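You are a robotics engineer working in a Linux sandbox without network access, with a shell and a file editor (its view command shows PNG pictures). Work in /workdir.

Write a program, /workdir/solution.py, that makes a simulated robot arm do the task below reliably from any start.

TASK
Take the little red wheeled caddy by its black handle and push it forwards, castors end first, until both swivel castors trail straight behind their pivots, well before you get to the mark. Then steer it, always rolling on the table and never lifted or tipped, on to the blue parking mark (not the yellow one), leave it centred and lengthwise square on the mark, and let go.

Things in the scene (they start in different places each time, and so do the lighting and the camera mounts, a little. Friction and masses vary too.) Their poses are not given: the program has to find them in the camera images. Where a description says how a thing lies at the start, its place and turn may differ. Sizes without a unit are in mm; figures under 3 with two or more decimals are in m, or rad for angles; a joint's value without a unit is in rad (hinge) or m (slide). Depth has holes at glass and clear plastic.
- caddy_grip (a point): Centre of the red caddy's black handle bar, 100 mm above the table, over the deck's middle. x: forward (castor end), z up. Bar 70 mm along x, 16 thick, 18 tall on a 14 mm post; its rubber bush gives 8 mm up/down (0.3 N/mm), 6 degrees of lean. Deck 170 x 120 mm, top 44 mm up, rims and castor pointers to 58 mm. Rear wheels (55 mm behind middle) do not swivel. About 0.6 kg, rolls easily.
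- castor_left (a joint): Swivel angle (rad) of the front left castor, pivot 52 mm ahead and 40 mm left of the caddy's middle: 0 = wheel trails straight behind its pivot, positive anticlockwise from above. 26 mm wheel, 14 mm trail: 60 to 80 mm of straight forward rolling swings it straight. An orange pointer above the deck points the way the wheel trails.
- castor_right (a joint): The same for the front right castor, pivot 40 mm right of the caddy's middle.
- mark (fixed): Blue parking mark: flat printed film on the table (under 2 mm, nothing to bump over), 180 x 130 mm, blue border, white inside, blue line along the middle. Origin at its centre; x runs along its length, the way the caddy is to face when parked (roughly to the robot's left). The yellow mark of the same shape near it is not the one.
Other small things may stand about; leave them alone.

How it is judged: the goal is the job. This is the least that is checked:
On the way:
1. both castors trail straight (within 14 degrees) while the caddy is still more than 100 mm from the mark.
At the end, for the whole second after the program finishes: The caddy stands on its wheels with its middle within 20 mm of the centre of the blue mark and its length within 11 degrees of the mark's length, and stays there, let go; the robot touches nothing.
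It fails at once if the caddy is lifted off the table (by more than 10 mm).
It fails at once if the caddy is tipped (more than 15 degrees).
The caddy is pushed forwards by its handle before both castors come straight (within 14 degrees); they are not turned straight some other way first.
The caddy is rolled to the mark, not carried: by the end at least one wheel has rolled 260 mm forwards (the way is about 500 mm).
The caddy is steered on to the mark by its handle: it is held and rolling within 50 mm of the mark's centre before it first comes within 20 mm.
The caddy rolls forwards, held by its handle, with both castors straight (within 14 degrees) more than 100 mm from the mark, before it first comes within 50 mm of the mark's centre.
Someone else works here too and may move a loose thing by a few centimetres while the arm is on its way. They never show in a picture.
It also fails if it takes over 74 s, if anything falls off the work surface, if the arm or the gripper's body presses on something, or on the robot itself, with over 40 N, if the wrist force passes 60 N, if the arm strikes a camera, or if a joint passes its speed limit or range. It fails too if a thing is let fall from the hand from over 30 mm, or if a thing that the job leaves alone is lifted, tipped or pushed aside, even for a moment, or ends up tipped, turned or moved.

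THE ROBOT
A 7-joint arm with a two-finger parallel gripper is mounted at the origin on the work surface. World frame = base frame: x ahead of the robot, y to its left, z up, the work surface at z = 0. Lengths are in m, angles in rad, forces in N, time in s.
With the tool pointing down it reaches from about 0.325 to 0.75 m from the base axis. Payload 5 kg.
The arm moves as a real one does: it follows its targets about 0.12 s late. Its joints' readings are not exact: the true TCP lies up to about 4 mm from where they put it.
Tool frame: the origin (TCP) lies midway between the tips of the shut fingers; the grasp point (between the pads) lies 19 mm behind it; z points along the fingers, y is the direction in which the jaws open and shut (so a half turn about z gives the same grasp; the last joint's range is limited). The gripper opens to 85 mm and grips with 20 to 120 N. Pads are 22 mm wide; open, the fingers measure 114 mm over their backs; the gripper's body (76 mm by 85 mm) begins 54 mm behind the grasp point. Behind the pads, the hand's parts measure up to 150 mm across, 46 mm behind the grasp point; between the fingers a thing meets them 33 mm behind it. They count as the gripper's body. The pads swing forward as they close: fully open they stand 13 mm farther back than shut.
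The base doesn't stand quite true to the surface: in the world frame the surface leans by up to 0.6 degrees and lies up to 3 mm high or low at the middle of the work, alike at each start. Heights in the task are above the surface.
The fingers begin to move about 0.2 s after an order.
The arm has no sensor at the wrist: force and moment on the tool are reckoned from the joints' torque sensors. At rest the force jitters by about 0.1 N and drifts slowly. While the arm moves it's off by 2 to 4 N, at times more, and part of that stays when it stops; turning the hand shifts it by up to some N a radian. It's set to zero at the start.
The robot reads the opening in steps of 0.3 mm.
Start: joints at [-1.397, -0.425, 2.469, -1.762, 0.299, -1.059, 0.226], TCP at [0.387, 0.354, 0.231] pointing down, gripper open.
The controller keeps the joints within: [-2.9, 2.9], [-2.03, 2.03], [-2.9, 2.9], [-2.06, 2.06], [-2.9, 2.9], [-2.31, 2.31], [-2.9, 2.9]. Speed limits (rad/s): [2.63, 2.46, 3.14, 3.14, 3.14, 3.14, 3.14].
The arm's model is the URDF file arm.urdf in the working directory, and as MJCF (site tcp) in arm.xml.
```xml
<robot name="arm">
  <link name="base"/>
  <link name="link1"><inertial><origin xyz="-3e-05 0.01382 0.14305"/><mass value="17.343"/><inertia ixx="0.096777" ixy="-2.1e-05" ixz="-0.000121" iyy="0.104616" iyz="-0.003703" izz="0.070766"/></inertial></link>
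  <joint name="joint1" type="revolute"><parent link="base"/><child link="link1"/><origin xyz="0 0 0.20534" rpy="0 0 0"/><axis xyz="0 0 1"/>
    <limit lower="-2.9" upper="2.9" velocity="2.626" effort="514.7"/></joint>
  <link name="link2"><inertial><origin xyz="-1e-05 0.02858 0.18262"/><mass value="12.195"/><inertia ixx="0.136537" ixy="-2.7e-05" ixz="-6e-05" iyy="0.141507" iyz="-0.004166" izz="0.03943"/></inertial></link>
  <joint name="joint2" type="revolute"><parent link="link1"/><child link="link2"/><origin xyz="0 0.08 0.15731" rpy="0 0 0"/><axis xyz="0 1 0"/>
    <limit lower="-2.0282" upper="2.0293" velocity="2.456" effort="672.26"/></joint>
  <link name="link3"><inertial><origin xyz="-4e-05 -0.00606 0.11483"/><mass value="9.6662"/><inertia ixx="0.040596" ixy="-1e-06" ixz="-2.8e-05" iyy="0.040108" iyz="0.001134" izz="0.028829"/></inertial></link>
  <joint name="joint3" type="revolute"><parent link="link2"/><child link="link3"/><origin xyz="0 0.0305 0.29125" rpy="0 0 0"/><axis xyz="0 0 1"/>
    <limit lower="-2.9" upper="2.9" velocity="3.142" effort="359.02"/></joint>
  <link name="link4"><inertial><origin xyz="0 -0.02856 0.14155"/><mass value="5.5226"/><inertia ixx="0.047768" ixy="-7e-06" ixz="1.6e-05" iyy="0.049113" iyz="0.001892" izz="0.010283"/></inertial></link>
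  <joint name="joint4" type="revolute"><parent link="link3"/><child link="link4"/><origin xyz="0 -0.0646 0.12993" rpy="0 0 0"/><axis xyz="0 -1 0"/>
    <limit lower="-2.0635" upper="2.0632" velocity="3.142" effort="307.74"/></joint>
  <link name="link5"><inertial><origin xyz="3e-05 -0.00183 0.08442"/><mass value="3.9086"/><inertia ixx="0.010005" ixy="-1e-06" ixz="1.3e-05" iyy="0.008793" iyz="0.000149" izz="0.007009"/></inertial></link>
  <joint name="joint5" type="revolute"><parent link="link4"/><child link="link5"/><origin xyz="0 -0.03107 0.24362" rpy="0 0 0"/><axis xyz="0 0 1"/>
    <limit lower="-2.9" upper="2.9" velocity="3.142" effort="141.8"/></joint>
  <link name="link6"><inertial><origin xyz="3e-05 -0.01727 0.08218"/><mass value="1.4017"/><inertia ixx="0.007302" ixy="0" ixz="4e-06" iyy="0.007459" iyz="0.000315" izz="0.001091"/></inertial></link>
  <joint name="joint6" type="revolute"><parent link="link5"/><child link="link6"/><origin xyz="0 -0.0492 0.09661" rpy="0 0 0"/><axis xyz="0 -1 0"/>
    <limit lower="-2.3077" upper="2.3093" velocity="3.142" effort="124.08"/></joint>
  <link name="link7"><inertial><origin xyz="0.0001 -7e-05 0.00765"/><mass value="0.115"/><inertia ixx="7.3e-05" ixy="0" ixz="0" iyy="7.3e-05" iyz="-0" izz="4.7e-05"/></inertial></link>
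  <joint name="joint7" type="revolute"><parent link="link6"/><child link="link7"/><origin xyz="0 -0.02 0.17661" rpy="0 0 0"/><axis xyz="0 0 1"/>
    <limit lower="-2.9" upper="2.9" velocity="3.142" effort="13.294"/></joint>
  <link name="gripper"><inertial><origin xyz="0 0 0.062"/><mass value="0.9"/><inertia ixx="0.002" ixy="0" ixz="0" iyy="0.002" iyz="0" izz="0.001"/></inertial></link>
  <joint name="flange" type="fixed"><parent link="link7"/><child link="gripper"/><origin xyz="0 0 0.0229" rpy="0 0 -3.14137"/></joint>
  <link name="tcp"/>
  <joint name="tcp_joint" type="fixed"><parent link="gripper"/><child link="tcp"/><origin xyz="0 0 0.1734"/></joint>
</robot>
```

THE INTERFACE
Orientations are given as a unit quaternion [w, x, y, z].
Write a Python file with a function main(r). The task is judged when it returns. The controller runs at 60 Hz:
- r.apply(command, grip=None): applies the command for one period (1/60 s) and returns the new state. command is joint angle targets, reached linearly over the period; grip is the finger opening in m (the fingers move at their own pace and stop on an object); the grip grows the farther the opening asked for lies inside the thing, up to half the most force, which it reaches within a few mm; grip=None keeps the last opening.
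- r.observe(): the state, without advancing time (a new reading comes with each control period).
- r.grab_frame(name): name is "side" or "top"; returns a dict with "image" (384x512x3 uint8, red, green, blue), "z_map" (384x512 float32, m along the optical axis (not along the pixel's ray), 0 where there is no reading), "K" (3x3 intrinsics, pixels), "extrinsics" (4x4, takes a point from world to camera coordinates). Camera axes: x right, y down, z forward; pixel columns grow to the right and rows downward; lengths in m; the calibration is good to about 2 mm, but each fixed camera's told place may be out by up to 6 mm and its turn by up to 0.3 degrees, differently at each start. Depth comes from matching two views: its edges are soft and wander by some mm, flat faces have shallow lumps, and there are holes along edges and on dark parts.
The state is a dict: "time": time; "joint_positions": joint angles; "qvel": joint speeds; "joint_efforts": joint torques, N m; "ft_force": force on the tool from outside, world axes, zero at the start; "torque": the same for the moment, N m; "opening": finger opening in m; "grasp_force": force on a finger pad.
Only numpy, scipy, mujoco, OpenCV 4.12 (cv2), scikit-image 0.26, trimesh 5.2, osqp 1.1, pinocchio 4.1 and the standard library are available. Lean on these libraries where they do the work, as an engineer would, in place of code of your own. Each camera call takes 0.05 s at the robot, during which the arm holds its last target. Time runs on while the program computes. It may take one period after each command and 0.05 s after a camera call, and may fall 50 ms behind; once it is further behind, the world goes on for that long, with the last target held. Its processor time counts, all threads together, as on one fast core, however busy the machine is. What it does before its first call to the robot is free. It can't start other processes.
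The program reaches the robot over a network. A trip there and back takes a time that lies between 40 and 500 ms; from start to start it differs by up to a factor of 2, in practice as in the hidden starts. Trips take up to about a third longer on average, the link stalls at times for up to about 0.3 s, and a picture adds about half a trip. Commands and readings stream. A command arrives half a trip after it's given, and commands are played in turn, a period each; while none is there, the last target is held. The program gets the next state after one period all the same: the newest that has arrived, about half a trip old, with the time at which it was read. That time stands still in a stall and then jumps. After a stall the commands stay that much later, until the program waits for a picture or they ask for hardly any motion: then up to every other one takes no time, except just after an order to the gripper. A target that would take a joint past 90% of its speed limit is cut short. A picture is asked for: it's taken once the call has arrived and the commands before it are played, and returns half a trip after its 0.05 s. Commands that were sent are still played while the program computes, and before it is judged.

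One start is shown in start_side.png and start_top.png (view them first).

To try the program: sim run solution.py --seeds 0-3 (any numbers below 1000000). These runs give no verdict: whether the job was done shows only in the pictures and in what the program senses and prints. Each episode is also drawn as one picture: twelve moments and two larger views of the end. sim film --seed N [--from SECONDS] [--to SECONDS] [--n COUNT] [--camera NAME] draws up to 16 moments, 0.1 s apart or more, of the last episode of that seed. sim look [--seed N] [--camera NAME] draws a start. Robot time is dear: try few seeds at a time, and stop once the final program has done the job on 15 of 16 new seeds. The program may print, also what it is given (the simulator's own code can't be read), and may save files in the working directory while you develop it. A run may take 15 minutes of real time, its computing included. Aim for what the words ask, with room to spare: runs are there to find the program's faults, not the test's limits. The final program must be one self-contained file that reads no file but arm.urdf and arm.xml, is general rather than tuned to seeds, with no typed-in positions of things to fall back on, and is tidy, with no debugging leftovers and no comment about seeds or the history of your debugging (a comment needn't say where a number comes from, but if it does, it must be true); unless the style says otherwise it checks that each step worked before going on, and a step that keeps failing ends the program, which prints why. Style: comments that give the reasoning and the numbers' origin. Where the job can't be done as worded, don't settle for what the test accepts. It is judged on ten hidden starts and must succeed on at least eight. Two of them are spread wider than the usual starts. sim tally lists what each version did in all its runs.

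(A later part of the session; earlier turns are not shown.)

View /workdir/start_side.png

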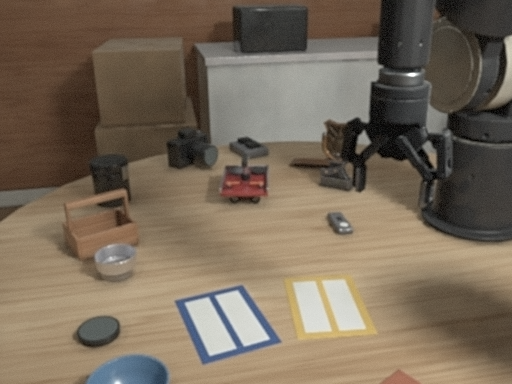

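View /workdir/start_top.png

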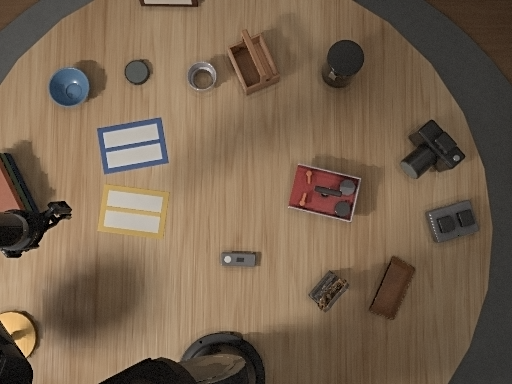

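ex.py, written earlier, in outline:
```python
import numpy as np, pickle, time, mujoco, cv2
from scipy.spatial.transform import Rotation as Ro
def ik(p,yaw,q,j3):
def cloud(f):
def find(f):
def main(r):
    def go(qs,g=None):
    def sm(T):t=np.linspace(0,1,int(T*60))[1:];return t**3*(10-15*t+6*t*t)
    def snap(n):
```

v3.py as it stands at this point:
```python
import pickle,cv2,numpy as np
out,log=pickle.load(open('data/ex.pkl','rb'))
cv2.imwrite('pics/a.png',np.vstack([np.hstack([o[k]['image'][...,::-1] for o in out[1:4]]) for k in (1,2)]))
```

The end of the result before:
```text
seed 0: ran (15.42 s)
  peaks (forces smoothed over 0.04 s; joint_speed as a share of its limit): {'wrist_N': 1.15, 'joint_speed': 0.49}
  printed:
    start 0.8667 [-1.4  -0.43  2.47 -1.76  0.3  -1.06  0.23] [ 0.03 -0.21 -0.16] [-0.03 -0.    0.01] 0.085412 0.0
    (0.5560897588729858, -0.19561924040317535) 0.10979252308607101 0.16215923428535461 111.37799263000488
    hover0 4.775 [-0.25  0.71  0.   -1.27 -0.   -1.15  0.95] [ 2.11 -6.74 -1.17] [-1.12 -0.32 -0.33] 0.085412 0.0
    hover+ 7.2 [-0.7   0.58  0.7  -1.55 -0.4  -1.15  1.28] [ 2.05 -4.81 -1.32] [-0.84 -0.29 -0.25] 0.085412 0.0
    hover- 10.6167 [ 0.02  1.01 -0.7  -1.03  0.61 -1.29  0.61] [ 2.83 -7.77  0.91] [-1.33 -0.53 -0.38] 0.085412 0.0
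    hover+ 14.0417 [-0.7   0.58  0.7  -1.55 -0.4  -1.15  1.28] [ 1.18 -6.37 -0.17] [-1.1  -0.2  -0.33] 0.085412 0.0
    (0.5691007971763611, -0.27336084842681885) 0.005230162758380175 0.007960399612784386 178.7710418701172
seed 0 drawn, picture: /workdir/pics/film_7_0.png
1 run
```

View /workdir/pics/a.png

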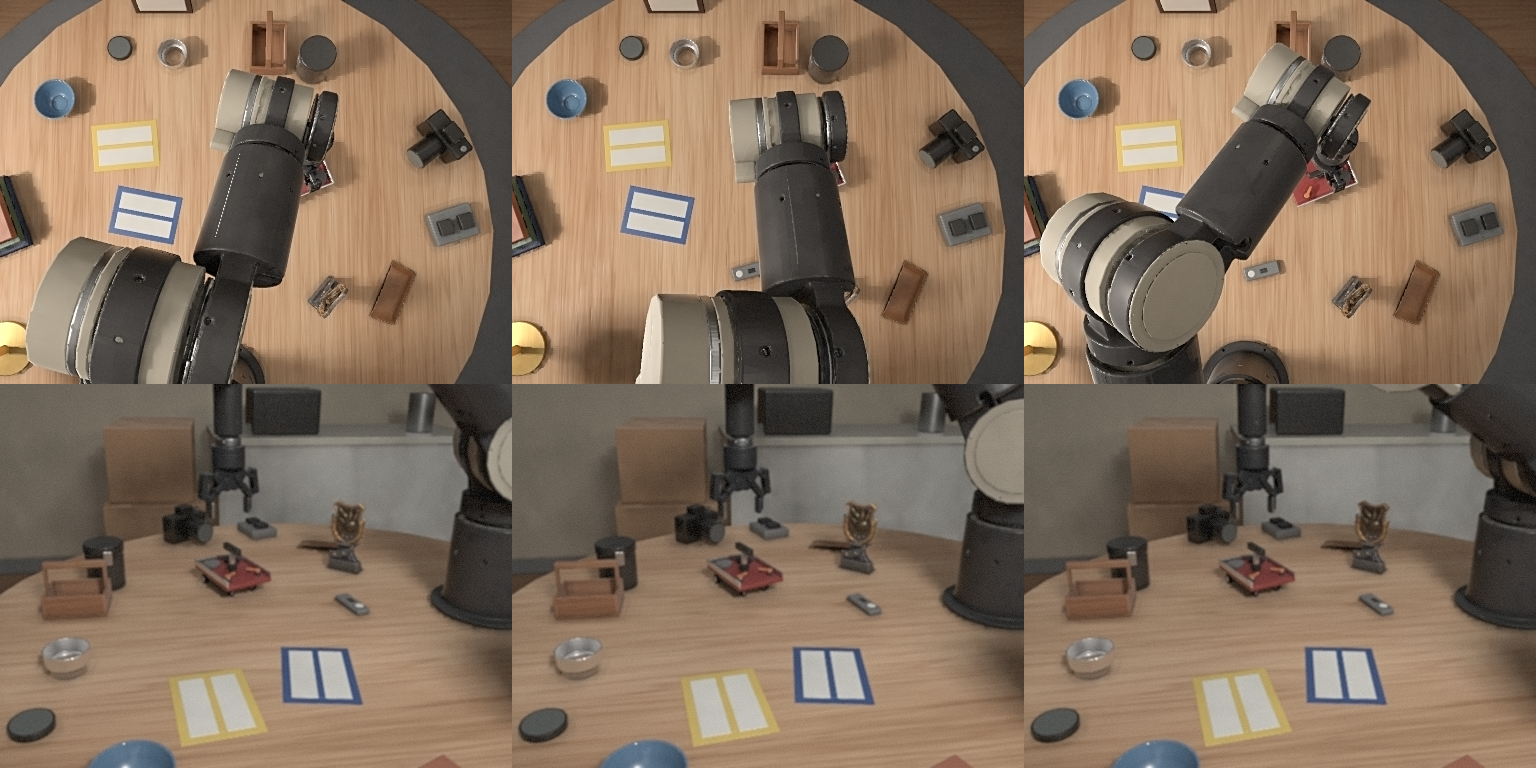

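```bash
cd /workdir; cat > v4.py <<'E'
exec(open('v.py').read().split('ims=[]')[0])
from scipy.ndimage import map_coordinates as mc
def plane(f):
    P=cloud(f).reshape(-1,3);P=P[np.isfinite(P[:,2])];P=P[(abs(P[:,2])<.03)&(P[:,0]>.25)&(P[:,0]<.8)&(abs(P[:,1])<.45)]
    A=np.c_[P[:,:2],np.ones(len(P))];k=np.ones(len(P),bool)
    for t in [.01,.006,.004,.004]:
        c=np.linalg.lstsq(A[k],P[k,2],rcond=None)[0];k=abs(A@c-P[:,2])<t
    return c
def rect(f,mask,h):
    c=plane(f);v,u=np.nonzero(mask);T=np.linalg.inv(f['extrinsics']);ray=np.c_[u,v,np.ones(len(u))]@np.linalg.inv(f['K']).T@T[:3,:3].T
    n=np.r_[-c[:2],1];X=T[:3,3]+ray*((c[2]+h-n@T[:3,3])/(ray@n))[:,None]
    ce,(w,hh),a=cv2.minAreaRect(X[:,:2].astype(np.float32));a=np.radians(a+(90 if w<hh else 0))%np.pi;print(np.round(ce,4),round(w,4),round(hh,4),np.degrees(a));return np.array(ce),a,c
def rectify(f,ce,a,c,h):
    y,x=np.mgrid[80:-80:-.25,-105:105:.25]*1e-3;X=ce[0]+x*np.cos(a)-y*np.sin(a);Y=ce[1]+x*np.sin(a)+y*np.cos(a)
    P=np.stack([X,Y,c[0]*X+c[1]*Y+c[2]+h,1+0*X],-1)@(f['K']@f['extrinsics'][:3]).T
    return cv2.remap(f['image'],(P[...,0]/P[...,2]).astype('f4'),(P[...,1]/P[...,2]).astype('f4'),cv2.INTER_CUBIC).astype(float)
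A=[];B=[];S=[]
for d in D:
    f=d['top'][0];im=f['image'].astype(float);P=cloud(f);r=im@[1,-2,1]
    n,l,st,_=cv2.connectedComponentsWithStats(((r>35)&(abs(P[...,2]-.044)<.03)).astype('u1'));p=rect(f,l==1+st[1:,4].argmax(),.054);A.append(rectify(f,*p,.056))
    n,l,st,_=cv2.connectedComponentsWithStats(((im@[-1,0,1]>10)&~(P[...,2]>.012)).astype('u1'));p=rect(f,l==1+st[1:,4].argmax(),.001);B.append(rectify(f,*p,.001));rect(d['side'][0],(lambda n,l,st,_:l==1+st[1:,4].argmax())(*cv2.connectedComponentsWithStats(((d['side'][0]['image']@[-1,0,1]>10)&(abs(cloud(d['side'][0])[...,2])<.012)).astype('u1'))),.001)
    s=d['side'][0]['image'].astype(float);S.append(cv2.resize(np.clip(s@[1,-2,1]*2+40,0,255)[130:240,180:340].astype('u1'),None,fx=3.5,fy=3.5,interpolation=cv2.INTER_NEAREST))
o=np.hstack([np.mean(A,0),np.mean(B,0)]).astype('u1')[...,::-1].copy()
for x0 in (420,1260):
  for k in range(-100,101,20):cv2.line(o,(x0+4*k,0),(x0+4*k,640),(0,255,0) if k else (255,255,255),1)
for k in range(-60,61,20):cv2.line(o,(0,320+4*k),(1680,320+4*k),(0,255,0) if k else (255,255,255),1)
cv2.imwrite('pics/a.png',o);cv2.imwrite('pics/b.png',grid(S,3))
E
python3 v4.py
```

View /workdir/pics/a.png

View /workdir/pics/b.png

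```text
[ 0.5393 -0.3206] 0.1572 0.1016 68.11542510986328
[0.6178 0.2255] 0.1234 0.1738 100.30488681793213
[0.6242 0.2151] 0.1274 0.1753 100.26643085479736
[ 0.5475 -0.176 ] 0.1066 0.1251 110.80938911437988
[0.4544 0.205 ] 0.1745 0.1251 78.73040008544922
[0.4492 0.2055] 0.174 0.127 78.99256134033203
[ 0.5328 -0.3759] 0.1262 0.1062 87.63126373291016
[0.6182 0.2157] 0.1212 0.172 91.25770139694215
[0.6181 0.2252] 0.1264 0.1741 91.79286277294159
[ 0.4984 -0.3712] 0.1294 0.1089 88.27597045898438
[0.4435 0.2075] 0.1719 0.123 80.47673797607422
[0.442  0.2076] 0.1717 0.126 80.8052978515625
[ 0.587  -0.3094] 0.1283 0.1021 89.29519653320312
[0.617  0.2134] 0.1741 0.1245 84.76611328125
[0.6167 0.2192] 0.1757 0.1273 85.14810180664062
[ 0.5358 -0.1641] 0.1616 0.1112 87.71910858154297
[0.4573 0.2278] 0.1724 0.1238 80.34658813476564
[0.4572 0.2231] 0.1735 0.1266 80.33240509033203
```

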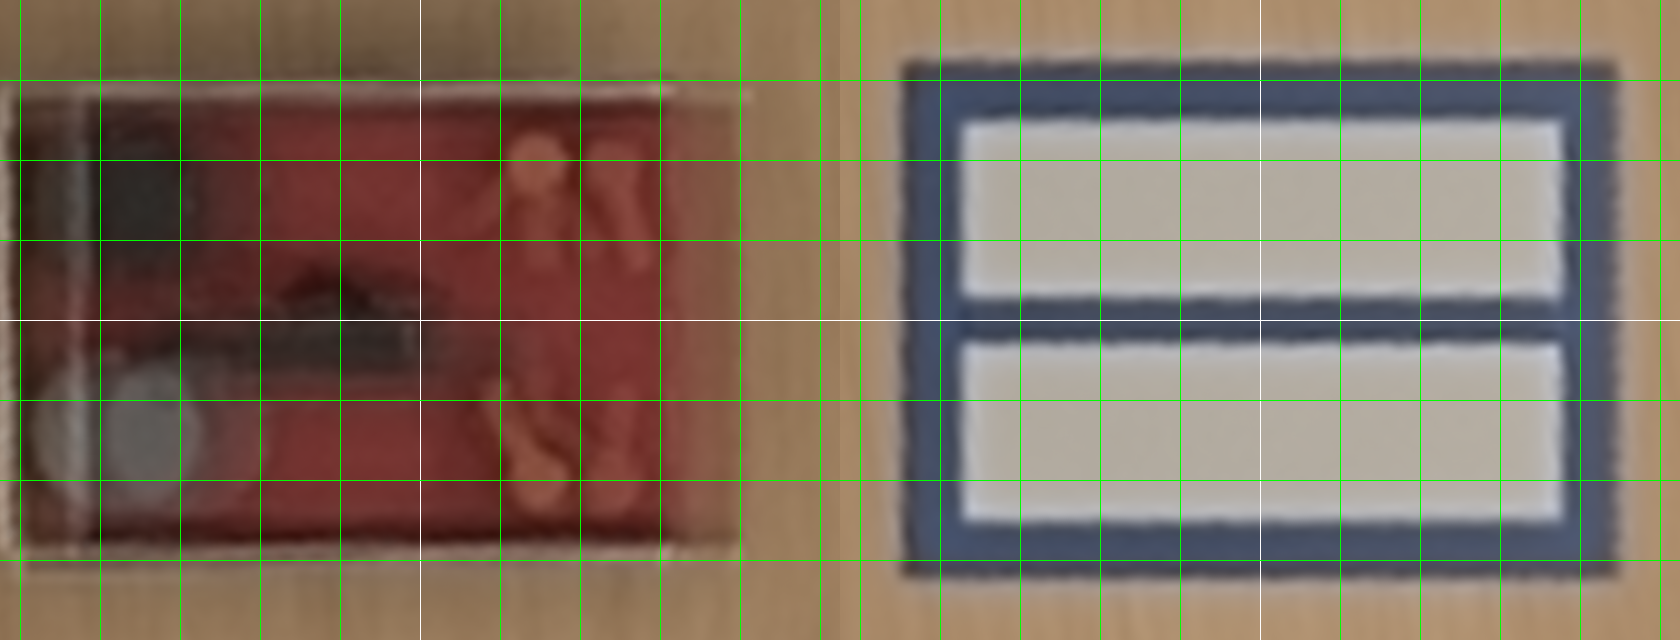

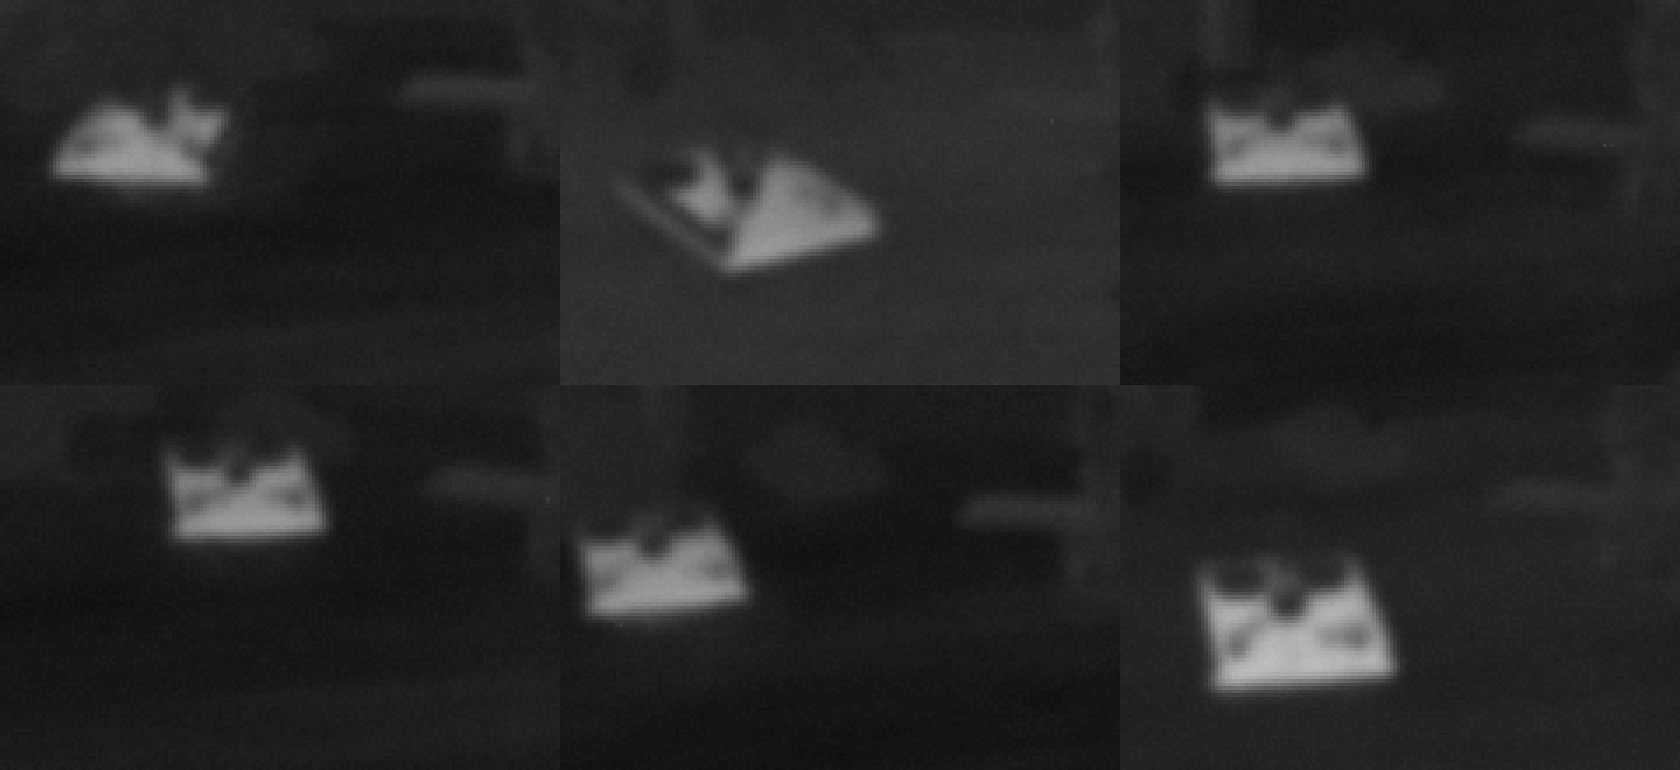

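```bash
cd /workdir; cat > per.py <<'E'
import cv2, numpy as np
from scipy.optimize import minimize
def rot(a): return np.array([[np.cos(a),-np.sin(a)],[np.sin(a),np.cos(a)]])
def prism(xy,z0,z1): return np.vstack([np.c_[xy,np.full(len(xy),z)] for z in (z0,z1)])
def box(x0,x1,y0,y1,z0,z1): return prism([(x0,y0),(x1,y0),(x1,y1),(x0,y1)],z0,z1)
def disc(x,y,r,z0,z1):
    a=np.linspace(0,2*np.pi,14,endpoint=False);return prism(np.c_[x+r*np.cos(a),y+r*np.sin(a)],z0,z1)
class View:
    def __init__(s,f,plane=None):
        s.image=f['image'].astype('f4');s.P=f['K']@f['extrinsics'][:3];T=np.linalg.inv(f['extrinsics']);s.eye=T[:3,3]
        v,u=np.indices(f['z_map'].shape);s.rays=np.dstack([u,v,np.ones_like(u)])@(T[:3,:3]@np.linalg.inv(f['K'])).T
        z=np.where(f['z_map']>0,f['z_map'],np.nan);s.points=s.eye+s.rays*z[...,None]
        if plane is None:
            P=s.points[::2,::2].reshape(-1,3);P=P[(abs(P[:,2])<.03)&(P[:,0]>.25)&(np.hypot(P[:,0],P[:,1])<.8)]
            A=np.c_[P[:,:2],np.ones(len(P))];k=np.ones(len(P),bool)
            for t in [.01,.006,.004,.004]:
                plane=np.linalg.lstsq(A[k],P[k,2],rcond=None)[0];k=abs(A@plane-P[:,2])<t
        s.plane=plane;s.height=s.points[...,2]-s.points[...,:2]@plane[:2]-plane[2]
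    def project(s,pose,pts):
        xy=pts[:,:2]@rot(pose[2]).T+pose[:2];z=pts[:,2]+xy@s.plane[:2]+s.plane[2];h=np.c_[xy,z]@s.P[:,:3].T+s.P[:,3];return h[:,:2]/h[:,2:]
    def onplane(s,mask,h):
        n=np.r_[-s.plane[:2],1];r=s.rays[mask];return (s.eye+r*((s.plane[2]+h-n@s.eye)/(r@n))[:,None])[:,:2]
    def window(s,pose,pts,m):
        uv=s.project(pose,pts);lo=np.maximum(uv.min(0)-m,0).astype(int);hi=np.minimum(uv.max(0)+m+1,s.image.shape[1::-1]).astype(int);return np.s_[lo[1]:hi[1],lo[0]:hi[0]]
    def render(s,pose,solids,win,blur=1.1):
        S=4;h,w=win[0].stop-win[0].start,win[1].stop-win[1].start;c=np.zeros((h*S,w*S),'f4')
        uv=((s.project(pose,np.vstack([p for p,_ in solids]))-(win[1].start,win[0].start)+.5)*S-.5)*16;uv=uv.round().astype('i4');i=0
        for p,val in solids:
            cv2.fillConvexPoly(c,cv2.convexHull(uv[i:i+len(p)]),val,shift=4);i+=len(p)
        return cv2.GaussianBlur(cv2.resize(c,(w,h),interpolation=cv2.INTER_AREA),(0,0),blur)
G=dict(z0=36,rim=3,dx=-60,dy=28,dr=20,dz=54,br=12,bz=56,inner=.7,rear=.3,pv=.4,pl=26,pw=3,hub=6,pz=54,blur=1.1)
def pointer(side,a,g=G):
    p=box(-g['pl'],0,-g['pw'],g['pw'],g['pz'],58);p[:,:2]=p[:,:2]@rot(a).T+(52,40*side);return [p*1e-3,disc(52,40*side,g['hub'],g['pz'],58)*1e-3]
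def caddy(view,pose,g=G,cast=None):
    e=rot(-pose[2])@(view.eye[:2]-pose[:2])*1e3;r=g['rim']
    S=[(box(-85,85,-60,60,g['z0'],44),1.),(box(-85,-85+r,-60,60,44,58),g['rear']),(box(-85,-85+r,-60,60,58,58),0)];near=[]
    for s in (1,-1):
        if e[1]*s<60: S+=[(box(-85,85,60*s,(60-r)*s,44,58),g['inner']),(box(-85,85,60*s,(60-r)*s,58,58),0),(box(85,85,60*s,(60-r)*s,44,58),0)]
        else: near+=[(box(-85,85,60*s,(60-r)*s,44,58),0)]
    S+=[(disc(g['dx'],s*g['dy'],g['dr'],44,g['dz']),0) for s in (1,-1)]
    S+=[(disc(0,0,g['br'],44,g['bz']),0),(disc(0,0,7,44,91),0),(box(-35,35,-8,8,91,109),0)]
    S=[(p*1e-3,v) for p,v in S]
    if cast is not None: S+=[(p,g['pv']) for s,a in zip((1,-1),cast) for p in pointer(s,a,g)]
    return S+[(p*1e-3,v) for p,v in near]
def ncc(a,b):
    a=a-a.mean();b=b-b.mean();return float((a*b).sum()/np.sqrt((a*a).sum()*(b*b).sum()+1e-9))
def refine(view,feat,pose,solids,blur=1.1):
    win=view.window(pose,solids[0][0],10);t=feat[win];sc=np.array([.004,.004,.05])
    r=minimize(lambda x:-ncc(view.render(pose+x*sc,solids,win,blur),t),np.zeros(3),method='Nelder-Mead',options=dict(initial_simplex=np.vstack([np.zeros(3),np.eye(3)]),xatol=.04,fatol=1e-3))
    return pose+r.x*sc,-r.fun
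def red(view): return view.image@np.float32([1,-2,1])
def find(view,g=G):
    f=red(view);m=(f>.5*np.percentile(f[abs(view.height-.044)<.01],99))&(abs(view.height-.044)<.02)
    n,l,st,_=cv2.connectedComponentsWithStats(m.astype('u1'));c=view.onplane(l==1+st[1:,4].argmax(),.044).mean(0)
    C=[]
    for a in np.radians(np.arange(20,161,10)):
        p=np.r_[c-rot(a)@(.025,0),a];S=caddy(view,p,g);w=view.window(np.r_[c,0],box(-.11,.11,-.11,.11,.044,.044),2);C.append((ncc(view.render(p,S,w),f[w]),p))
    p=max(C,key=lambda x:x[0])[1]
    for i in range(2):p,sc=refine(view,f,p,caddy(view,p,g))
    return p,sc
def castors(view,pose,g=G):
    f=view.image@np.float32([0,1,0]);out=[];A=np.radians(np.arange(-180,180,4))
    for s in (1,-1):
        win=view.window(pose,disc(.052,.04*s,.032,.056,.056),1);m=view.render(pose,[(box(.018,.080,.006*s,.054*s,.056,.056),1)],win,.1)>.5
        sc=[ncc(view.render(pose,[(p,1) for p in pointer(s,a,g)],win)[m],f[win][m]) for a in A];out.append((A[np.argmax(sc)],max(sc)))
    return np.array(out)
E
cat > t1.py <<'E'
from per import *
import pickle,glob,time
np.set_printoptions(precision=2,suppress=True,linewidth=150)
D=[pickle.load(open(f,'rb')) for f in sorted(glob.glob('data/f*.pkl'))]
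U=[1e3,1e3,180/np.pi];R=[];ims=[]
for d in D:
    row=[]
    for n in ['top','side']:
      for f in d[n]:
        t=time.process_time();v=View(f);p,s=find(v);c=castors(v,p);print(n,p*U,round(s,3),np.degrees(c[:,0]),c[:,1],round(time.process_time()-t,2))
      R.append([v,p,c[:,0] if n=='top' else R[-1][2]])
keys=list(G);step=np.array([.1 if k in('inner','rear','pv','blur') else 1.5 for k in keys]);g=dict(G)
F=[red(v) for v,_,_ in R]
def cost(g): return sum(1-ncc(v.render(p,caddy(v,p,g,c),w:=v.window(p,box(-.085,.085,-.06,.06,.036,.044),10),g['blur']),f[w]) for (v,p,c),f in zip(R,F))
for it in range(8):
    for x,f in zip(R,F):x[1],_=refine(x[0],f,x[1],caddy(x[0],x[1],g,x[2]),g['blur'])
    b=cost(g)
    for k,s in zip(keys,step*(1 if it<4 else .5)):
        for sg in (1,-1):
            h=dict(g);h[k]+=sg*s;c=cost(h)
            if c<b:b,g=c,h
    print(b/12,{k:round(float(v),2) for k,v in g.items()})
for (v,p,c),f in zip(R,F):
    u=v.project(p,np.array([[0,0,.04]]))[0].astype(int);w=np.s_[u[1]-40:u[1]+40,u[0]-45:u[0]+45];r=v.render(p,caddy(v,p,g,c),w,g['blur']);print(p*U)
    ims.append(cv2.resize(np.vstack([np.clip(f[w]/np.percentile(f[w],98),0,1),r])*230,None,fx=3,fy=3))
cv2.imwrite('pics/a.png',np.vstack([np.hstack(ims[::2]),np.hstack(ims[1::2])]))
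E
OMP_NUM_THREADS=1 python3 t1.py
```

View /workdir/pics/a.png

```text
top [ 539.14 -324.67   67.31] 0.951 [ 104. -100.] [0.75 0.75] 0.07
top [ 539.26 -324.5    67.63] 0.952 [ 104. -100.] [0.73 0.73] 0.07
side [ 543.83 -335.88   68.06] 0.941 [ 96. -76.] [0.85 0.85] 0.06
side [ 543.45 -335.7    67.74] 0.942 [ 96. -72.] [0.85 0.84] 0.06
top [ 554.72 -195.36  111.09] 0.96 [ 40. -60.] [0.75 0.72] 0.06
top [ 554.75 -195.43  111.05] 0.959 [ 40. -60.] [0.75 0.73] 0.06
side [ 551.85 -192.94  111.02] 0.954 [ 32. -60.] [0.83 0.8 ] 0.06
side [ 551.83 -193.56  111.01] 0.953 [ 32. -60.] [0.83 0.78] 0.06
top [ 531.89 -398.26   88.05] 0.963 [ 88. -60.] [0.8  0.75] 0.05
top [ 531.86 -398.48   88.19] 0.963 [ 92. -60.] [0.79 0.74] 0.06
side [ 532.2  -381.9    88.79] 0.954 [ 60. -40.] [0.83 0.79] 0.05
side [ 532.24 -381.71   88.64] 0.954 [ 64. -40.] [0.81 0.76] 0.06
top [ 497.03 -393.1    87.23] 0.963 [ 96. -88.] [0.78 0.8 ] 0.06
top [ 496.9  -393.05   87.24] 0.964 [ 96. -88.] [0.79 0.81] 0.06
side [ 497.35 -391.58   87.82] 0.954 [ 72. -68.] [0.88 0.79] 0.05
side [ 497.88 -392.29   88.08] 0.955 [ 72. -72.] [0.87 0.81] 0.06
top [ 590.28 -328.98   91.72] 0.947 [120. -40.] [0.72 0.63] 0.05
top [ 590.2  -328.73   91.77] 0.946 [120. -40.] [0.73 0.64] 0.06
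side [ 594.06 -318.2    92.25] 0.947 [108. -32.] [0.86 0.83] 0.05
side [ 594.32 -317.38   92.37] 0.948 [108. -32.] [0.86 0.83] 0.06
top [ 535.74 -166.29   87.36] 0.961 [108. -40.] [0.73 0.66] 0.05
top [ 535.72 -166.33   87.4 ] 0.961 [108. -40.] [0.72 0.66] 0.06
side [ 538.33 -172.24   87.57] 0.967 [ 96. -36.] [0.92 0.89] 0.05
side [ 537.85 -172.92   87.37] 0.967 [ 96. -36.] [0.92 0.89] 0.06
0.028401633103688557 {'z0': 36.0, 'rim': 4.5, 'dx': -58.5, 'dy': 29.5, 'dr': 21.5, 'dz': 55.5, 'br': 10.5, 'bz': 57.5, 'inner': 0.6, 'rear': 0.2, 'pv': 0.5, 'pl': 24.5, 'pw': 1.5, 'hub': 7.5, 'pz': 52.5, 'blur': 1.2}
0.024157817165056866 {'z0': 36.0, 'rim': 4.5, 'dx': -57.0, 'dy': 29.5, 'dr': 21.5, 'dz': 57.0, 'br': 9.0, 'bz': 59.0, 'inner': 0.5, 'rear': 0.2, 'pv': 0.5, 'pl': 23.0, 'pw': 1.5, 'hub': 9.0, 'pz': 51.0, 'blur': 1.3}
0.02130952974160512 {'z0': 36.0, 'rim': 4.5, 'dx': -57.0, 'dy': 29.5, 'dr': 21.5, 'dz': 55.5, 'br': 9.0, 'bz': 60.5, 'inner': 0.5, 'rear': 0.2, 'pv': 0.6, 'pl': 23.0, 'pw': 3.0, 'hub': 10.5, 'pz': 49.5, 'blur': 1.4}
0.01931917667388916 {'z0': 36.0, 'rim': 4.5, 'dx': -57.0, 'dy': 29.5, 'dr': 21.5, 'dz': 55.5, 'br': 9.0, 'bz': 62.0, 'inner': 0.5, 'rear': 0.2, 'pv': 0.6, 'pl': 23.0, 'pw': 3.0, 'hub': 10.5, 'pz': 48.0, 'blur': 1.5}
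0.018060122927029926 {'z0': 36.0, 'rim': 5.25, 'dx': -56.25, 'dy': 28.75, 'dr': 21.5, 'dz': 54.75, 'br': 9.75, 'bz': 62.75, 'inner': 0.55, 'rear': 0.2, 'pv': 0.6, 'pl': 23.0, 'pw': 3.75, 'hub': 10.5, 'pz': 48.0, 'blur': 1.55}
0.01720064381758372 {'z0': 36.0, 'rim': 5.25, 'dx': -56.25, 'dy': 28.75, 'dr': 21.5, 'dz': 54.75, 'br': 9.75, 'bz': 63.5, 'inner': 0.55, 'rear': 0.2, 'pv': 0.6, 'pl': 23.0, 'pw': 3.75, 'hub': 10.5, 'pz': 48.0, 'blur': 1.6}
0.016471028327941895 {'z0': 36.0, 'rim': 5.25, 'dx': -56.25, 'dy': 28.75, 'dr': 21.5, 'dz': 54.75, 'br': 9.75, 'bz': 64.25, 'inner': 0.55, 'rear': 0.2, 'pv': 0.6, 'pl': 23.0, 'pw': 3.75, 'hub': 10.5, 'pz': 47.25, 'blur': 1.65}
0.015824322899182636 {'z0': 36.0, 'rim': 5.25, 'dx': -56.25, 'dy': 28.75, 'dr': 21.5, 'dz': 54.75, 'br': 9.75, 'bz': 64.25, 'inner': 0.55, 'rear': 0.2, 'pv': 0.6, 'pl': 23.0, 'pw': 3.75, 'hub': 10.5, 'pz': 47.25, 'blur': 1.7}
[ 538.33 -325.97   67.46]
[ 543.48 -337.05   68.46]
[ 555.38 -197.43  111.11]
[ 552.33 -195.01  111.03]
[ 531.89 -400.39   88.03]
[ 531.77 -384.61   88.47]
[ 496.85 -394.9    87.31]
[ 497.49 -393.67   87.93]
[ 590.09 -330.31   91.43]
[ 594.   -317.79   92.52]
[ 535.61 -167.88   86.99]
[ 538.   -173.95   87.68]
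[ WARN:0@4.338] global loadsave.cpp:1063 imwrite_ Unsupported depth image for selected encoder is fallbacked to CV_8U.
```

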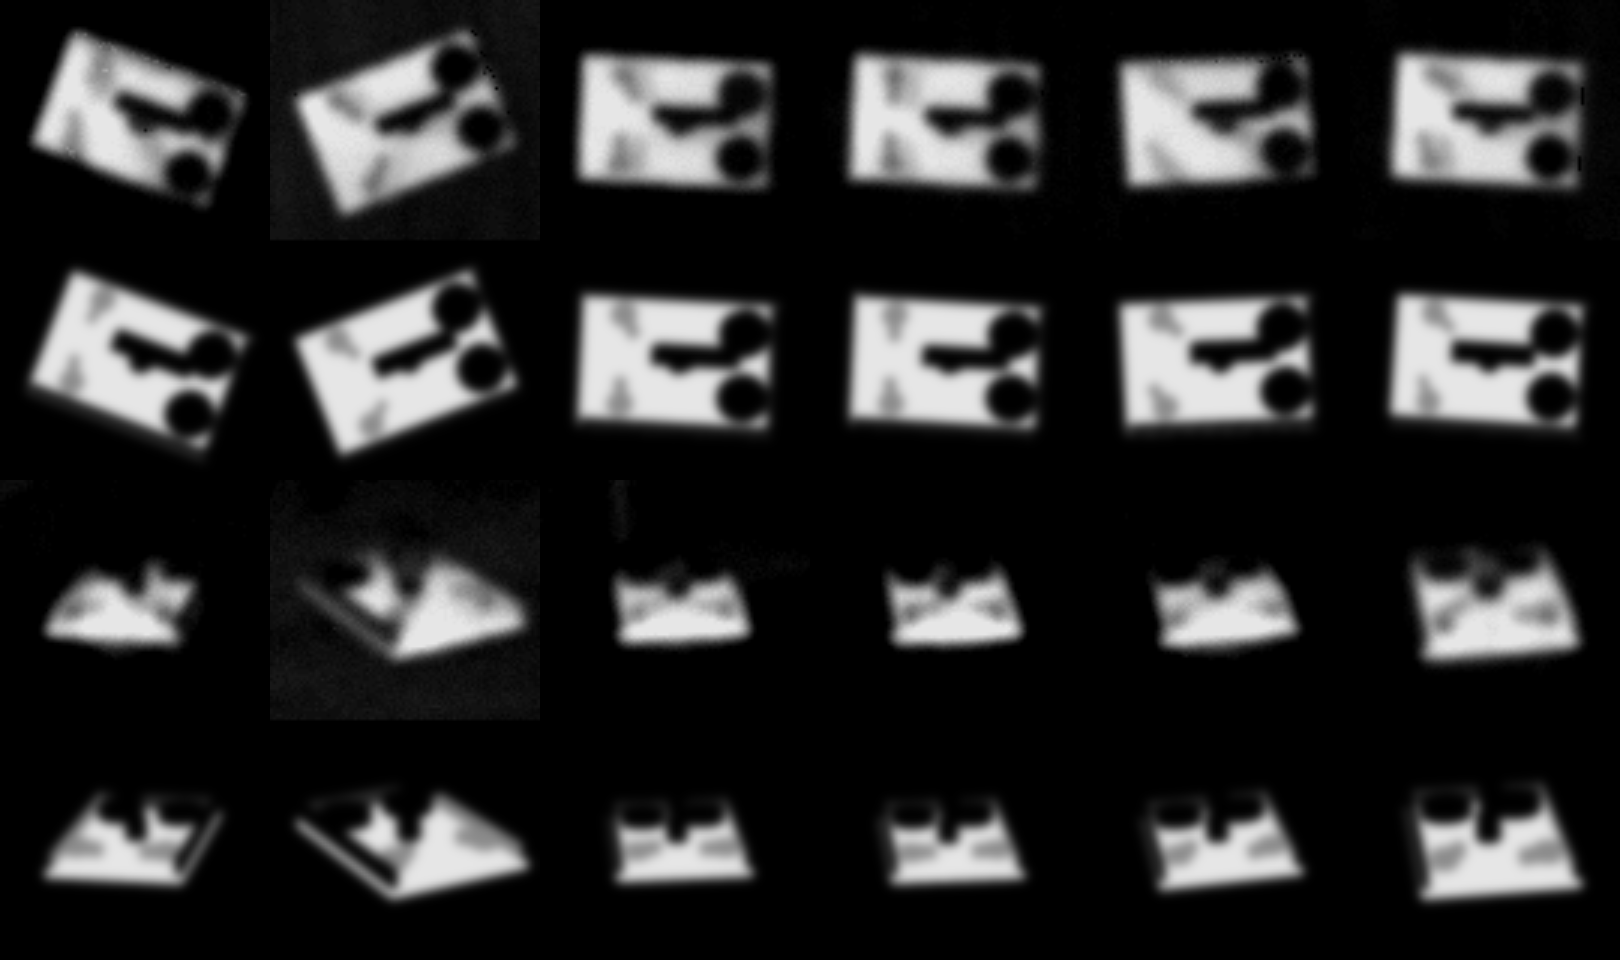

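```bash
cd /workdir; cat > t2.py <<'E'
from per import *
import pickle,glob,time
np.set_printoptions(precision=2,suppress=True,linewidth=150)
D=[pickle.load(open(f,'rb')) for f in sorted(glob.glob('data/f*.pkl'))]
U=[1e3,1e3,180/np.pi];R=[]
g=dict(G);g.update(rim=4,dx=-56,dy=29,dr=21,dz=54,br=11,bz=60,inner=.55,rear=.2,pv=.5,blur=2.1)
for d in D:
    for n in ['top','side']:
      v=View(d[n][0]);p,s=find(v);c=castors(v,p);R.append([v,p,c[:,0] if n=='top' else R[-1][2]])
F=[red(v) for v,_,_ in R]
def cost(g): return sum(1-ncc(v.render(p,caddy(v,p,g,c),w:=v.window(p,box(-.085,.085,-.06,.06,.036,.044),10),g['blur']),f[w]) for (v,p,c),f in zip(R,F))
def desc(g,keys,cost,k):
    b=cost(g)
    for key in keys:
        for sg in (1,-1):
            h=dict(g);h[key]+=sg*k*(.1 if key in('inner','rear','pv','blur','pb') else 1);c=cost(h)
            if c<b:b,g=c,h
    return g,b
for it in range(8):
    for x,f in zip(R,F):x[1],_=refine(x[0],f,x[1],caddy(x[0],x[1],g,x[2]),g['blur'])
    g,b=desc(g,['z0','rim','dx','dy','dr','dz','br','bz','inner','rear','pv','blur'],cost,1 if it<5 else .5)
print(b/12,g)
for v,p,c in R:
    print(p*U,(refine(v,red(v),p,caddy(v,p,g),g['blur'])[0]-p)*U)
import per
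def pointer(side,a,g):
    p=box(-g['pl'],0,-g['pw'],g['pw'],g['pz'],g['pt']);p[:,:2]=p[:,:2]@rot(a).T+(52,40*side);return [p*1e-3,disc(52,40*side,g['hub'],g['hz'],g['ht'])*1e-3]
per.pointer=pointer
g.update(pt=56,pz=52,hz=52,ht=56,pb=1.,pl=24)
def pc(g):
    t=0
    for v,p,c in R:
        f=v.image@np.float32([.3,.6,.1])
        for s,a in zip((1,-1),c):
            win=v.window(p,disc(.052,.04*s,.032,.056,.056),1);m=v.render(p,[(box(.018,.080,.006*s,.054*s,.054,.054),1)],win,.1)>.5
            t+=1-ncc(v.render(p,[(q,1) for q in pointer(s,a,g)],win,g['pb'])[m],f[win][m])
    return t/24
for it in range(10):g,b=desc(g,['pl','pw','pz','pt','hub','hz','ht','pb'],pc,1 if it<6 else .5)
print(b,g)
for v,p,c in R:print(np.degrees(castors(v,p,g)[:,0]),castors(v,p,g)[:,1])
E
OMP_NUM_THREADS=1 python3 t2.py
```

```text
0.013208036621411642 {'z0': 36, 'rim': 5.5, 'dx': -56, 'dy': 28.5, 'dr': 21.5, 'dz': 51.5, 'br': 9.5, 'bz': 61.5, 'inner': 0.5500000000000002, 'rear': 0.2, 'pv': 0.10000000000000003, 'pl': 26, 'pw': 3, 'hub': 6, 'pz': 54, 'blur': 2.4000000000000004}
[ 538.44 -325.88   67.72] [0. 0. 0.]
[ 543.44 -337.09   67.49] [-0.3   0.36 -0.23]
[ 555.42 -197.1   110.88] [-0.08 -0.02  0.07]
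[ 552.16 -194.03  110.66] [0.48 0.74 0.88]
[ 531.83 -400.16   88.31] [ 0.03 -0.03 -0.28]
[ 531.77 -383.08   88.32] [0.32 0.2  0.19]
[ 496.73 -394.79   87.19] [0.19 0.34 0.02]
[ 497.4  -392.53   88.35] [ 0.69 -0.18  0.5 ]
[ 589.98 -330.39   91.05] [-0.15  0.24  0.27]
[ 593.72 -318.35   92.38] [ 0.34  0.09 -0.01]
[ 535.66 -168.08   87.12] [0.01 0.43 0.07]
[ 537.78 -172.7    87.63] [ 0.43 -0.25  0.03]
0.20970207701126733 {'z0': 36, 'rim': 5.5, 'dx': -56, 'dy': 28.5, 'dr': 21.5, 'dz': 51.5, 'br': 9.5, 'bz': 61.5, 'inner': 0.5500000000000002, 'rear': 0.2, 'pv': 0.10000000000000003, 'pl': 26.5, 'pw': 2, 'hub': 6, 'pz': 55, 'blur': 2.4000000000000004, 'pt': 60, 'hz': 54, 'ht': 60.5, 'pb': 0.55}
[ 108. -100.] [0.76 0.75]
[104. -96.] [0.89 0.89]
[ 44. -64.] [0.79 0.75]
[ 40. -68.] [0.9  0.73]
[ 96. -68.] [0.77 0.73]
[ 84. -56.] [0.92 0.85]
[100. -96.] [0.76 0.78]
[ 92. -80.] [0.92 0.85]
[124. -48.] [0.75 0.66]
[112. -40.] [0.91 0.88]
[112. -44.] [0.74 0.67]
[104. -40.] [0.94 0.87]
```

```bash
cd /workdir; cat > t3.py <<'E'
from per import *
import pickle,mujoco
np.set_printoptions(precision=1,suppress=True,linewidth=150)
m=mujoco.MjModel.from_xml_path('arm.xml');d=mujoco.MjData(m)
out,log=pickle.load(open('data/ex.pkl','rb'));ims=[]
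for n,t,s,st in out[:4]:
    v=View(s);print(find(v)[0]*[1e3,1e3,57.3]);d.qpos[:]=st['joint_positions'];mujoco.mj_kinematics(m,d);p=d.site_xpos[0]
    f=p[:2]-v.eye[:2];f/=np.linalg.norm(f);l=np.array([-f[1],f[0]]);Q=v.points-p;a=Q[...,:2]@f*1e3;b=Q[...,:2]@l*1e3;z=Q[...,2]*1e3
    for z0 in range(0,300,20):
        k=(z>z0)&(z<z0+20)&(abs(a)<90)&(abs(b)<90)
        if k.sum()>5:
            kk=k&(abs(b-b[k].mean())<10);print(z0,k.sum(),np.array([b[k].mean(),*np.percentile(b[k],[2,98]),np.percentile(b[k],[2,98]).mean(),np.median(a[kk]) if kk.any() else 0]))
    h=v.P@np.r_[p+[0,0,.1],1];u=(h[:2]/h[2]).astype(int);w=np.s_[max(0,u[1]-70):max(0,u[1]-70)+160,u[0]-50:u[0]+50]
    c=cv2.applyColorMap(np.clip(np.nan_to_num(a[w])+128,0,255).astype('u1'),cv2.COLORMAP_TURBO);c[np.isnan(a[w])]=0
    if n!='start':ims+=[s['image'][w][...,::-1],c]
cv2.imwrite('pics/a.png',cv2.resize(np.hstack(ims),None,fx=3,fy=3,interpolation=cv2.INTER_NEAREST))
L=np.array([np.r_[s['time'],s['ft_force']] for x,s in log]);print(L[::25])
E
OMP_NUM_THREADS=1 python3 t3.py
```

View /workdir/pics/a.png

```text
[ 551.7 -195.   110.6]
0 76 [  2.8 -54.2  57.3   1.5   0. ]
20 266 [  2.6 -49.8  57.3   3.8   0. ]
40 328 [  7.4 -56.2  73.5   8.6   0. ]
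60 778 [-10.  -61.7  69.5   3.9  -9.9]
80 974 [ -2.5 -62.7  65.6   1.4 -14.4]
100 1243 [ -3.3 -60.2  60.3   0.1 -14.7]
120 675 [  0.1 -30.2  32.8   1.3 -34.5]
140 888 [  0.9 -29.9  33.7   1.9 -36.8]
160 1021 [  1.8 -28.9  34.9   3.  -35.4]
180 597 [  2.4 -20.2  27.1   3.4 -25.7]
200 839 [  2.6 -23.7  29.5   2.9 -30.4]
220 848 [  1.4 -24.1  29.    2.5 -30.9]
240 808 [  1.9 -23.8  30.5   3.3 -30.1]
[ 551.8 -193.2  110.6]
0 23 [47.9 43.4 54.6 49.  24.6]
20 30 [46.6  6.5 74.1 40.3 -3.7]
40 98 [ -0.3 -66.5  70.2   1.9   0. ]
60 220 [  9.2 -61.6  68.    3.2  -5.8]
80 334 [  6.6 -57.7  63.1   2.7 -16. ]
100 201 [  2.8 -55.   53.6  -0.7 -14.9]
120 186 [  2.5 -21.6  26.8   2.6 -34.6]
140 245 [  4.8 -23.9  37.5   6.8 -33.8]
160 271 [  7.8 -19.4  37.1   8.9 -28.3]
180 172 [  0.8 -21.8  24.1   1.2 -24.5]
200 203 [  0.5 -21.7  21.3  -0.2 -27.6]
220 195 [  3.9 -15.6  26.    5.2 -28.6]
240 214 [  6.4 -15.6  29.9   7.1 -28.1]
260 245 [  5.2 -20.1  31.1   5.5 -28.5]
280 183 [  6.7 -17.8  33.8   8.  -28.8]
[ 551.7 -194.1  111.3]
0 7 [-39.3 -42.2 -37.4 -39.8  59.5]
20 33 [ 12.8 -44.7  52.4   3.8   0. ]
40 93 [  2.5 -60.   70.2   5.1  56.8]
60 214 [ 15.6 -60.3  66.    2.8 -14.1]
80 276 [  6.3 -55.1  60.3   2.6 -17.2]
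100 230 [  1.1 -52.8  52.   -0.4 -14.4]
120 228 [  3.  -27.6  33.8   3.1 -35.4]
140 272 [  3.1 -28.6  35.5   3.5 -36.6]
160 264 [  6.4 -21.7  32.7   5.5 -29.7]
180 184 [  2.8 -20.2  23.7   1.7 -23.6]
200 197 [  3.9 -17.7  25.5   3.9 -27.8]
220 196 [  5.6 -15.6  27.4   5.9 -28.5]
240 211 [  5.4 -15.9  27.    5.5 -28.2]
260 193 [  3.3 -18.   26.3   4.1 -30.4]
280 158 [  4.2 -18.4  28.3   5.  -30.7]
[ 551.7 -193.6  111.2]
0 10 [  1.  -44.1  45.5   0.7   0. ]
20 36 [ -7.2 -49.5  47.1  -1.2   0. ]
40 80 [ -6.9 -61.2  68.9   3.9   0. ]
60 227 [ 17.  -65.1  68.9   1.9 -11.1]
80 325 [  1.2 -61.9  60.4  -0.8 -10.7]
100 152 [  1.6 -56.8  27.8 -14.5 -12.2]
120 217 [  1.4 -26.3  29.    1.3 -34.7]
140 281 [  3.5 -28.9  37.7   4.4 -34.1]
160 272 [  5.9 -21.8  33.2   5.7 -24.4]
180 186 [  1.8 -22.   25.7   1.9 -24.3]
200 223 [  2.1 -22.3  25.9   1.8 -27.1]
220 223 [  2.4 -20.7  27.2   3.3 -29.1]
240 216 [  2.9 -20.1  24.7   2.3 -27.5]
260 239 [  4.5 -20.   30.7   5.3 -27.9]
280 189 [  4.5 -20.5  32.8   6.2 -28.5]
[[ 0.   0.   0.   0. ]
 [ 1.  -0.  -0.4  0.1]
 [ 1.4 -1.4  0.2 -1.9]
 [ 1.8 -0.2 -0.9 -1.2]
 [ 2.2 -1.3 -0.9 -0. ]
 [ 2.6  4.7 -3.3  2.5]
 [ 3.   4.2 -3.1  1.7]
 [ 3.5  1.1 -4.7 -0. ]
 [ 3.9  2.9 -7.7 -1.1]
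 [ 4.9  2.1 -6.4 -1.4]
 [ 5.3  2.7 -6.9 -2.2]
 [ 5.7  3.1 -8.  -0.7]
 [ 6.2  2.8 -5.9 -2. ]
 [ 6.6  2.5 -6.8 -1.3]
 [ 7.6  3.3 -6.1 -2.1]
 [ 8.   4.  -5.9 -1.4]
 [ 8.4  3.  -6.4 -0.5]
 [ 8.8  3.2 -6.5 -0.7]
 [ 9.2  1.9 -7.7  0.3]
 [ 9.7  1.8 -9.  -0.2]
 [10.7  3.1 -7.8  0.8]
 [11.1  2.2 -8.5 -0.1]
 [11.5  1.4 -7.5 -1.7]
 [11.9  4.1 -6.9 -1.6]
 [12.3  2.2 -6.1 -1.1]
 [12.8  3.3 -5.8 -1.1]
 [13.2  3.3 -6.5 -0.3]]
```

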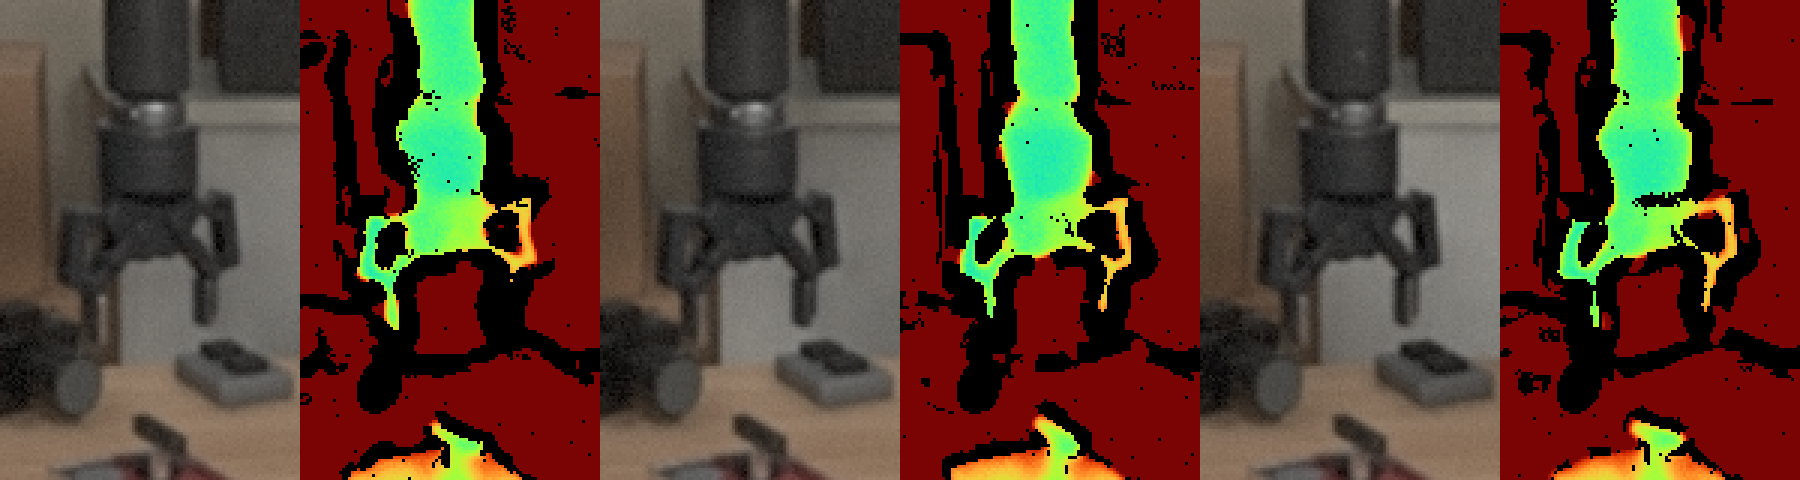

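```bash
cd /workdir; cat > t4.py <<'E'
from ex import *
np.set_printoptions(precision=2,suppress=True,linewidth=150)
for z in (.08,.2):
 for j3 in (-.7,-.35,0,.35,.7):
  ok=[]
  for sg in (1,-1):
    q=np.array([0,.6,0,-1.5,0,-1.04,1.5])
    for x in np.arange(.55,.55+sg*.3,sg*.005):
        q=ik(np.array([x,0,z]),-np.pi/2,q,j3)
        if np.linalg.norm(d.site_xpos[0]-[x,0,z])>1e-4 or q[3]>-.3 or (abs(q)>m.jnt_range[:,1]-.04).any():break
        l=x,q.copy()
    ok.append(l)
  print(z,j3,ok)
E
python3 t4.py
```

```text
0.08 -0.7 [(np.float64(0.7300000000000002), array([ 0.14,  1.42, -0.7 , -0.33,  0.69, -1.47,  1.5 ])), (np.float64(0.30999999999999983), array([ 0.64,  0.73, -0.7 , -2.01,  0.75, -0.68,  1.02]))]
0.08 -0.35 [(np.float64(0.7400000000000002), array([ 0.11,  1.36, -0.35, -0.31,  0.34, -1.49,  1.58])), (np.float64(0.35499999999999987), array([ 0.41,  0.58, -0.35, -2.02,  0.34, -0.6 ,  1.4 ]))]
0.08 0 [(np.float64(0.7450000000000002), array([ 0.07,  1.28,  0.  , -0.37, -0.  , -1.49,  1.64])), (np.float64(0.4049999999999999), array([ 0.13,  0.51,  0.  , -2.02,  0.  , -0.62,  1.71]))]
0.08 0.35 [(np.float64(0.7550000000000002), array([ 0.  ,  1.24,  0.35, -0.4 , -0.33, -1.52,  1.71])), (np.float64(0.44999999999999996), array([-0.15,  0.49,  0.35, -2.02, -0.26, -0.67,  1.94]))]
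0.08 0.7 [(np.float64(0.7650000000000002), array([-0.09,  1.21,  0.7 , -0.45, -0.65, -1.57,  1.77])), (np.float64(0.495), array([-0.41,  0.53,  0.7 , -2.01, -0.48, -0.77,  2.15]))]
0.2 -0.7 [(np.float64(0.7050000000000002), array([ 0.15,  1.25, -0.7 , -0.34,  0.66, -1.63,  1.5 ])), (np.float64(0.2849999999999998), array([ 0.81,  0.3 , -0.7 , -2.02,  0.25, -0.91,  1.55]))]
0.2 -0.35 [(np.float64(0.7150000000000002), array([ 0.12,  1.2 , -0.35, -0.32,  0.33, -1.65,  1.58])), (np.float64(0.31999999999999984), array([ 0.48,  0.23, -0.35, -2.02,  0.1 , -0.91,  1.65]))]
0.2 0 [(np.float64(0.7250000000000002), array([ 0.08,  1.15,  0.  , -0.3 , -0.  , -1.69,  1.65])), (np.float64(0.3599999999999999), array([ 0.15,  0.2 ,  0.  , -2.01, -0.  , -0.93,  1.72]))]
0.2 0.35 [(np.float64(0.7300000000000002), array([ 0.  ,  1.07,  0.35, -0.41, -0.31, -1.68,  1.71])), (np.float64(0.3999999999999999), array([-0.16,  0.19,  0.35, -2.01, -0.08, -0.95,  1.8 ]))]
0.2 0.7 [(np.float64(0.7400000000000002), array([-0.1 ,  1.04,  0.7 , -0.47, -0.6 , -1.72,  1.77])), (np.float64(0.43499999999999994), array([-0.44,  0.2 ,  0.7 , -2.02, -0.15, -0.98,  1.91]))]
```

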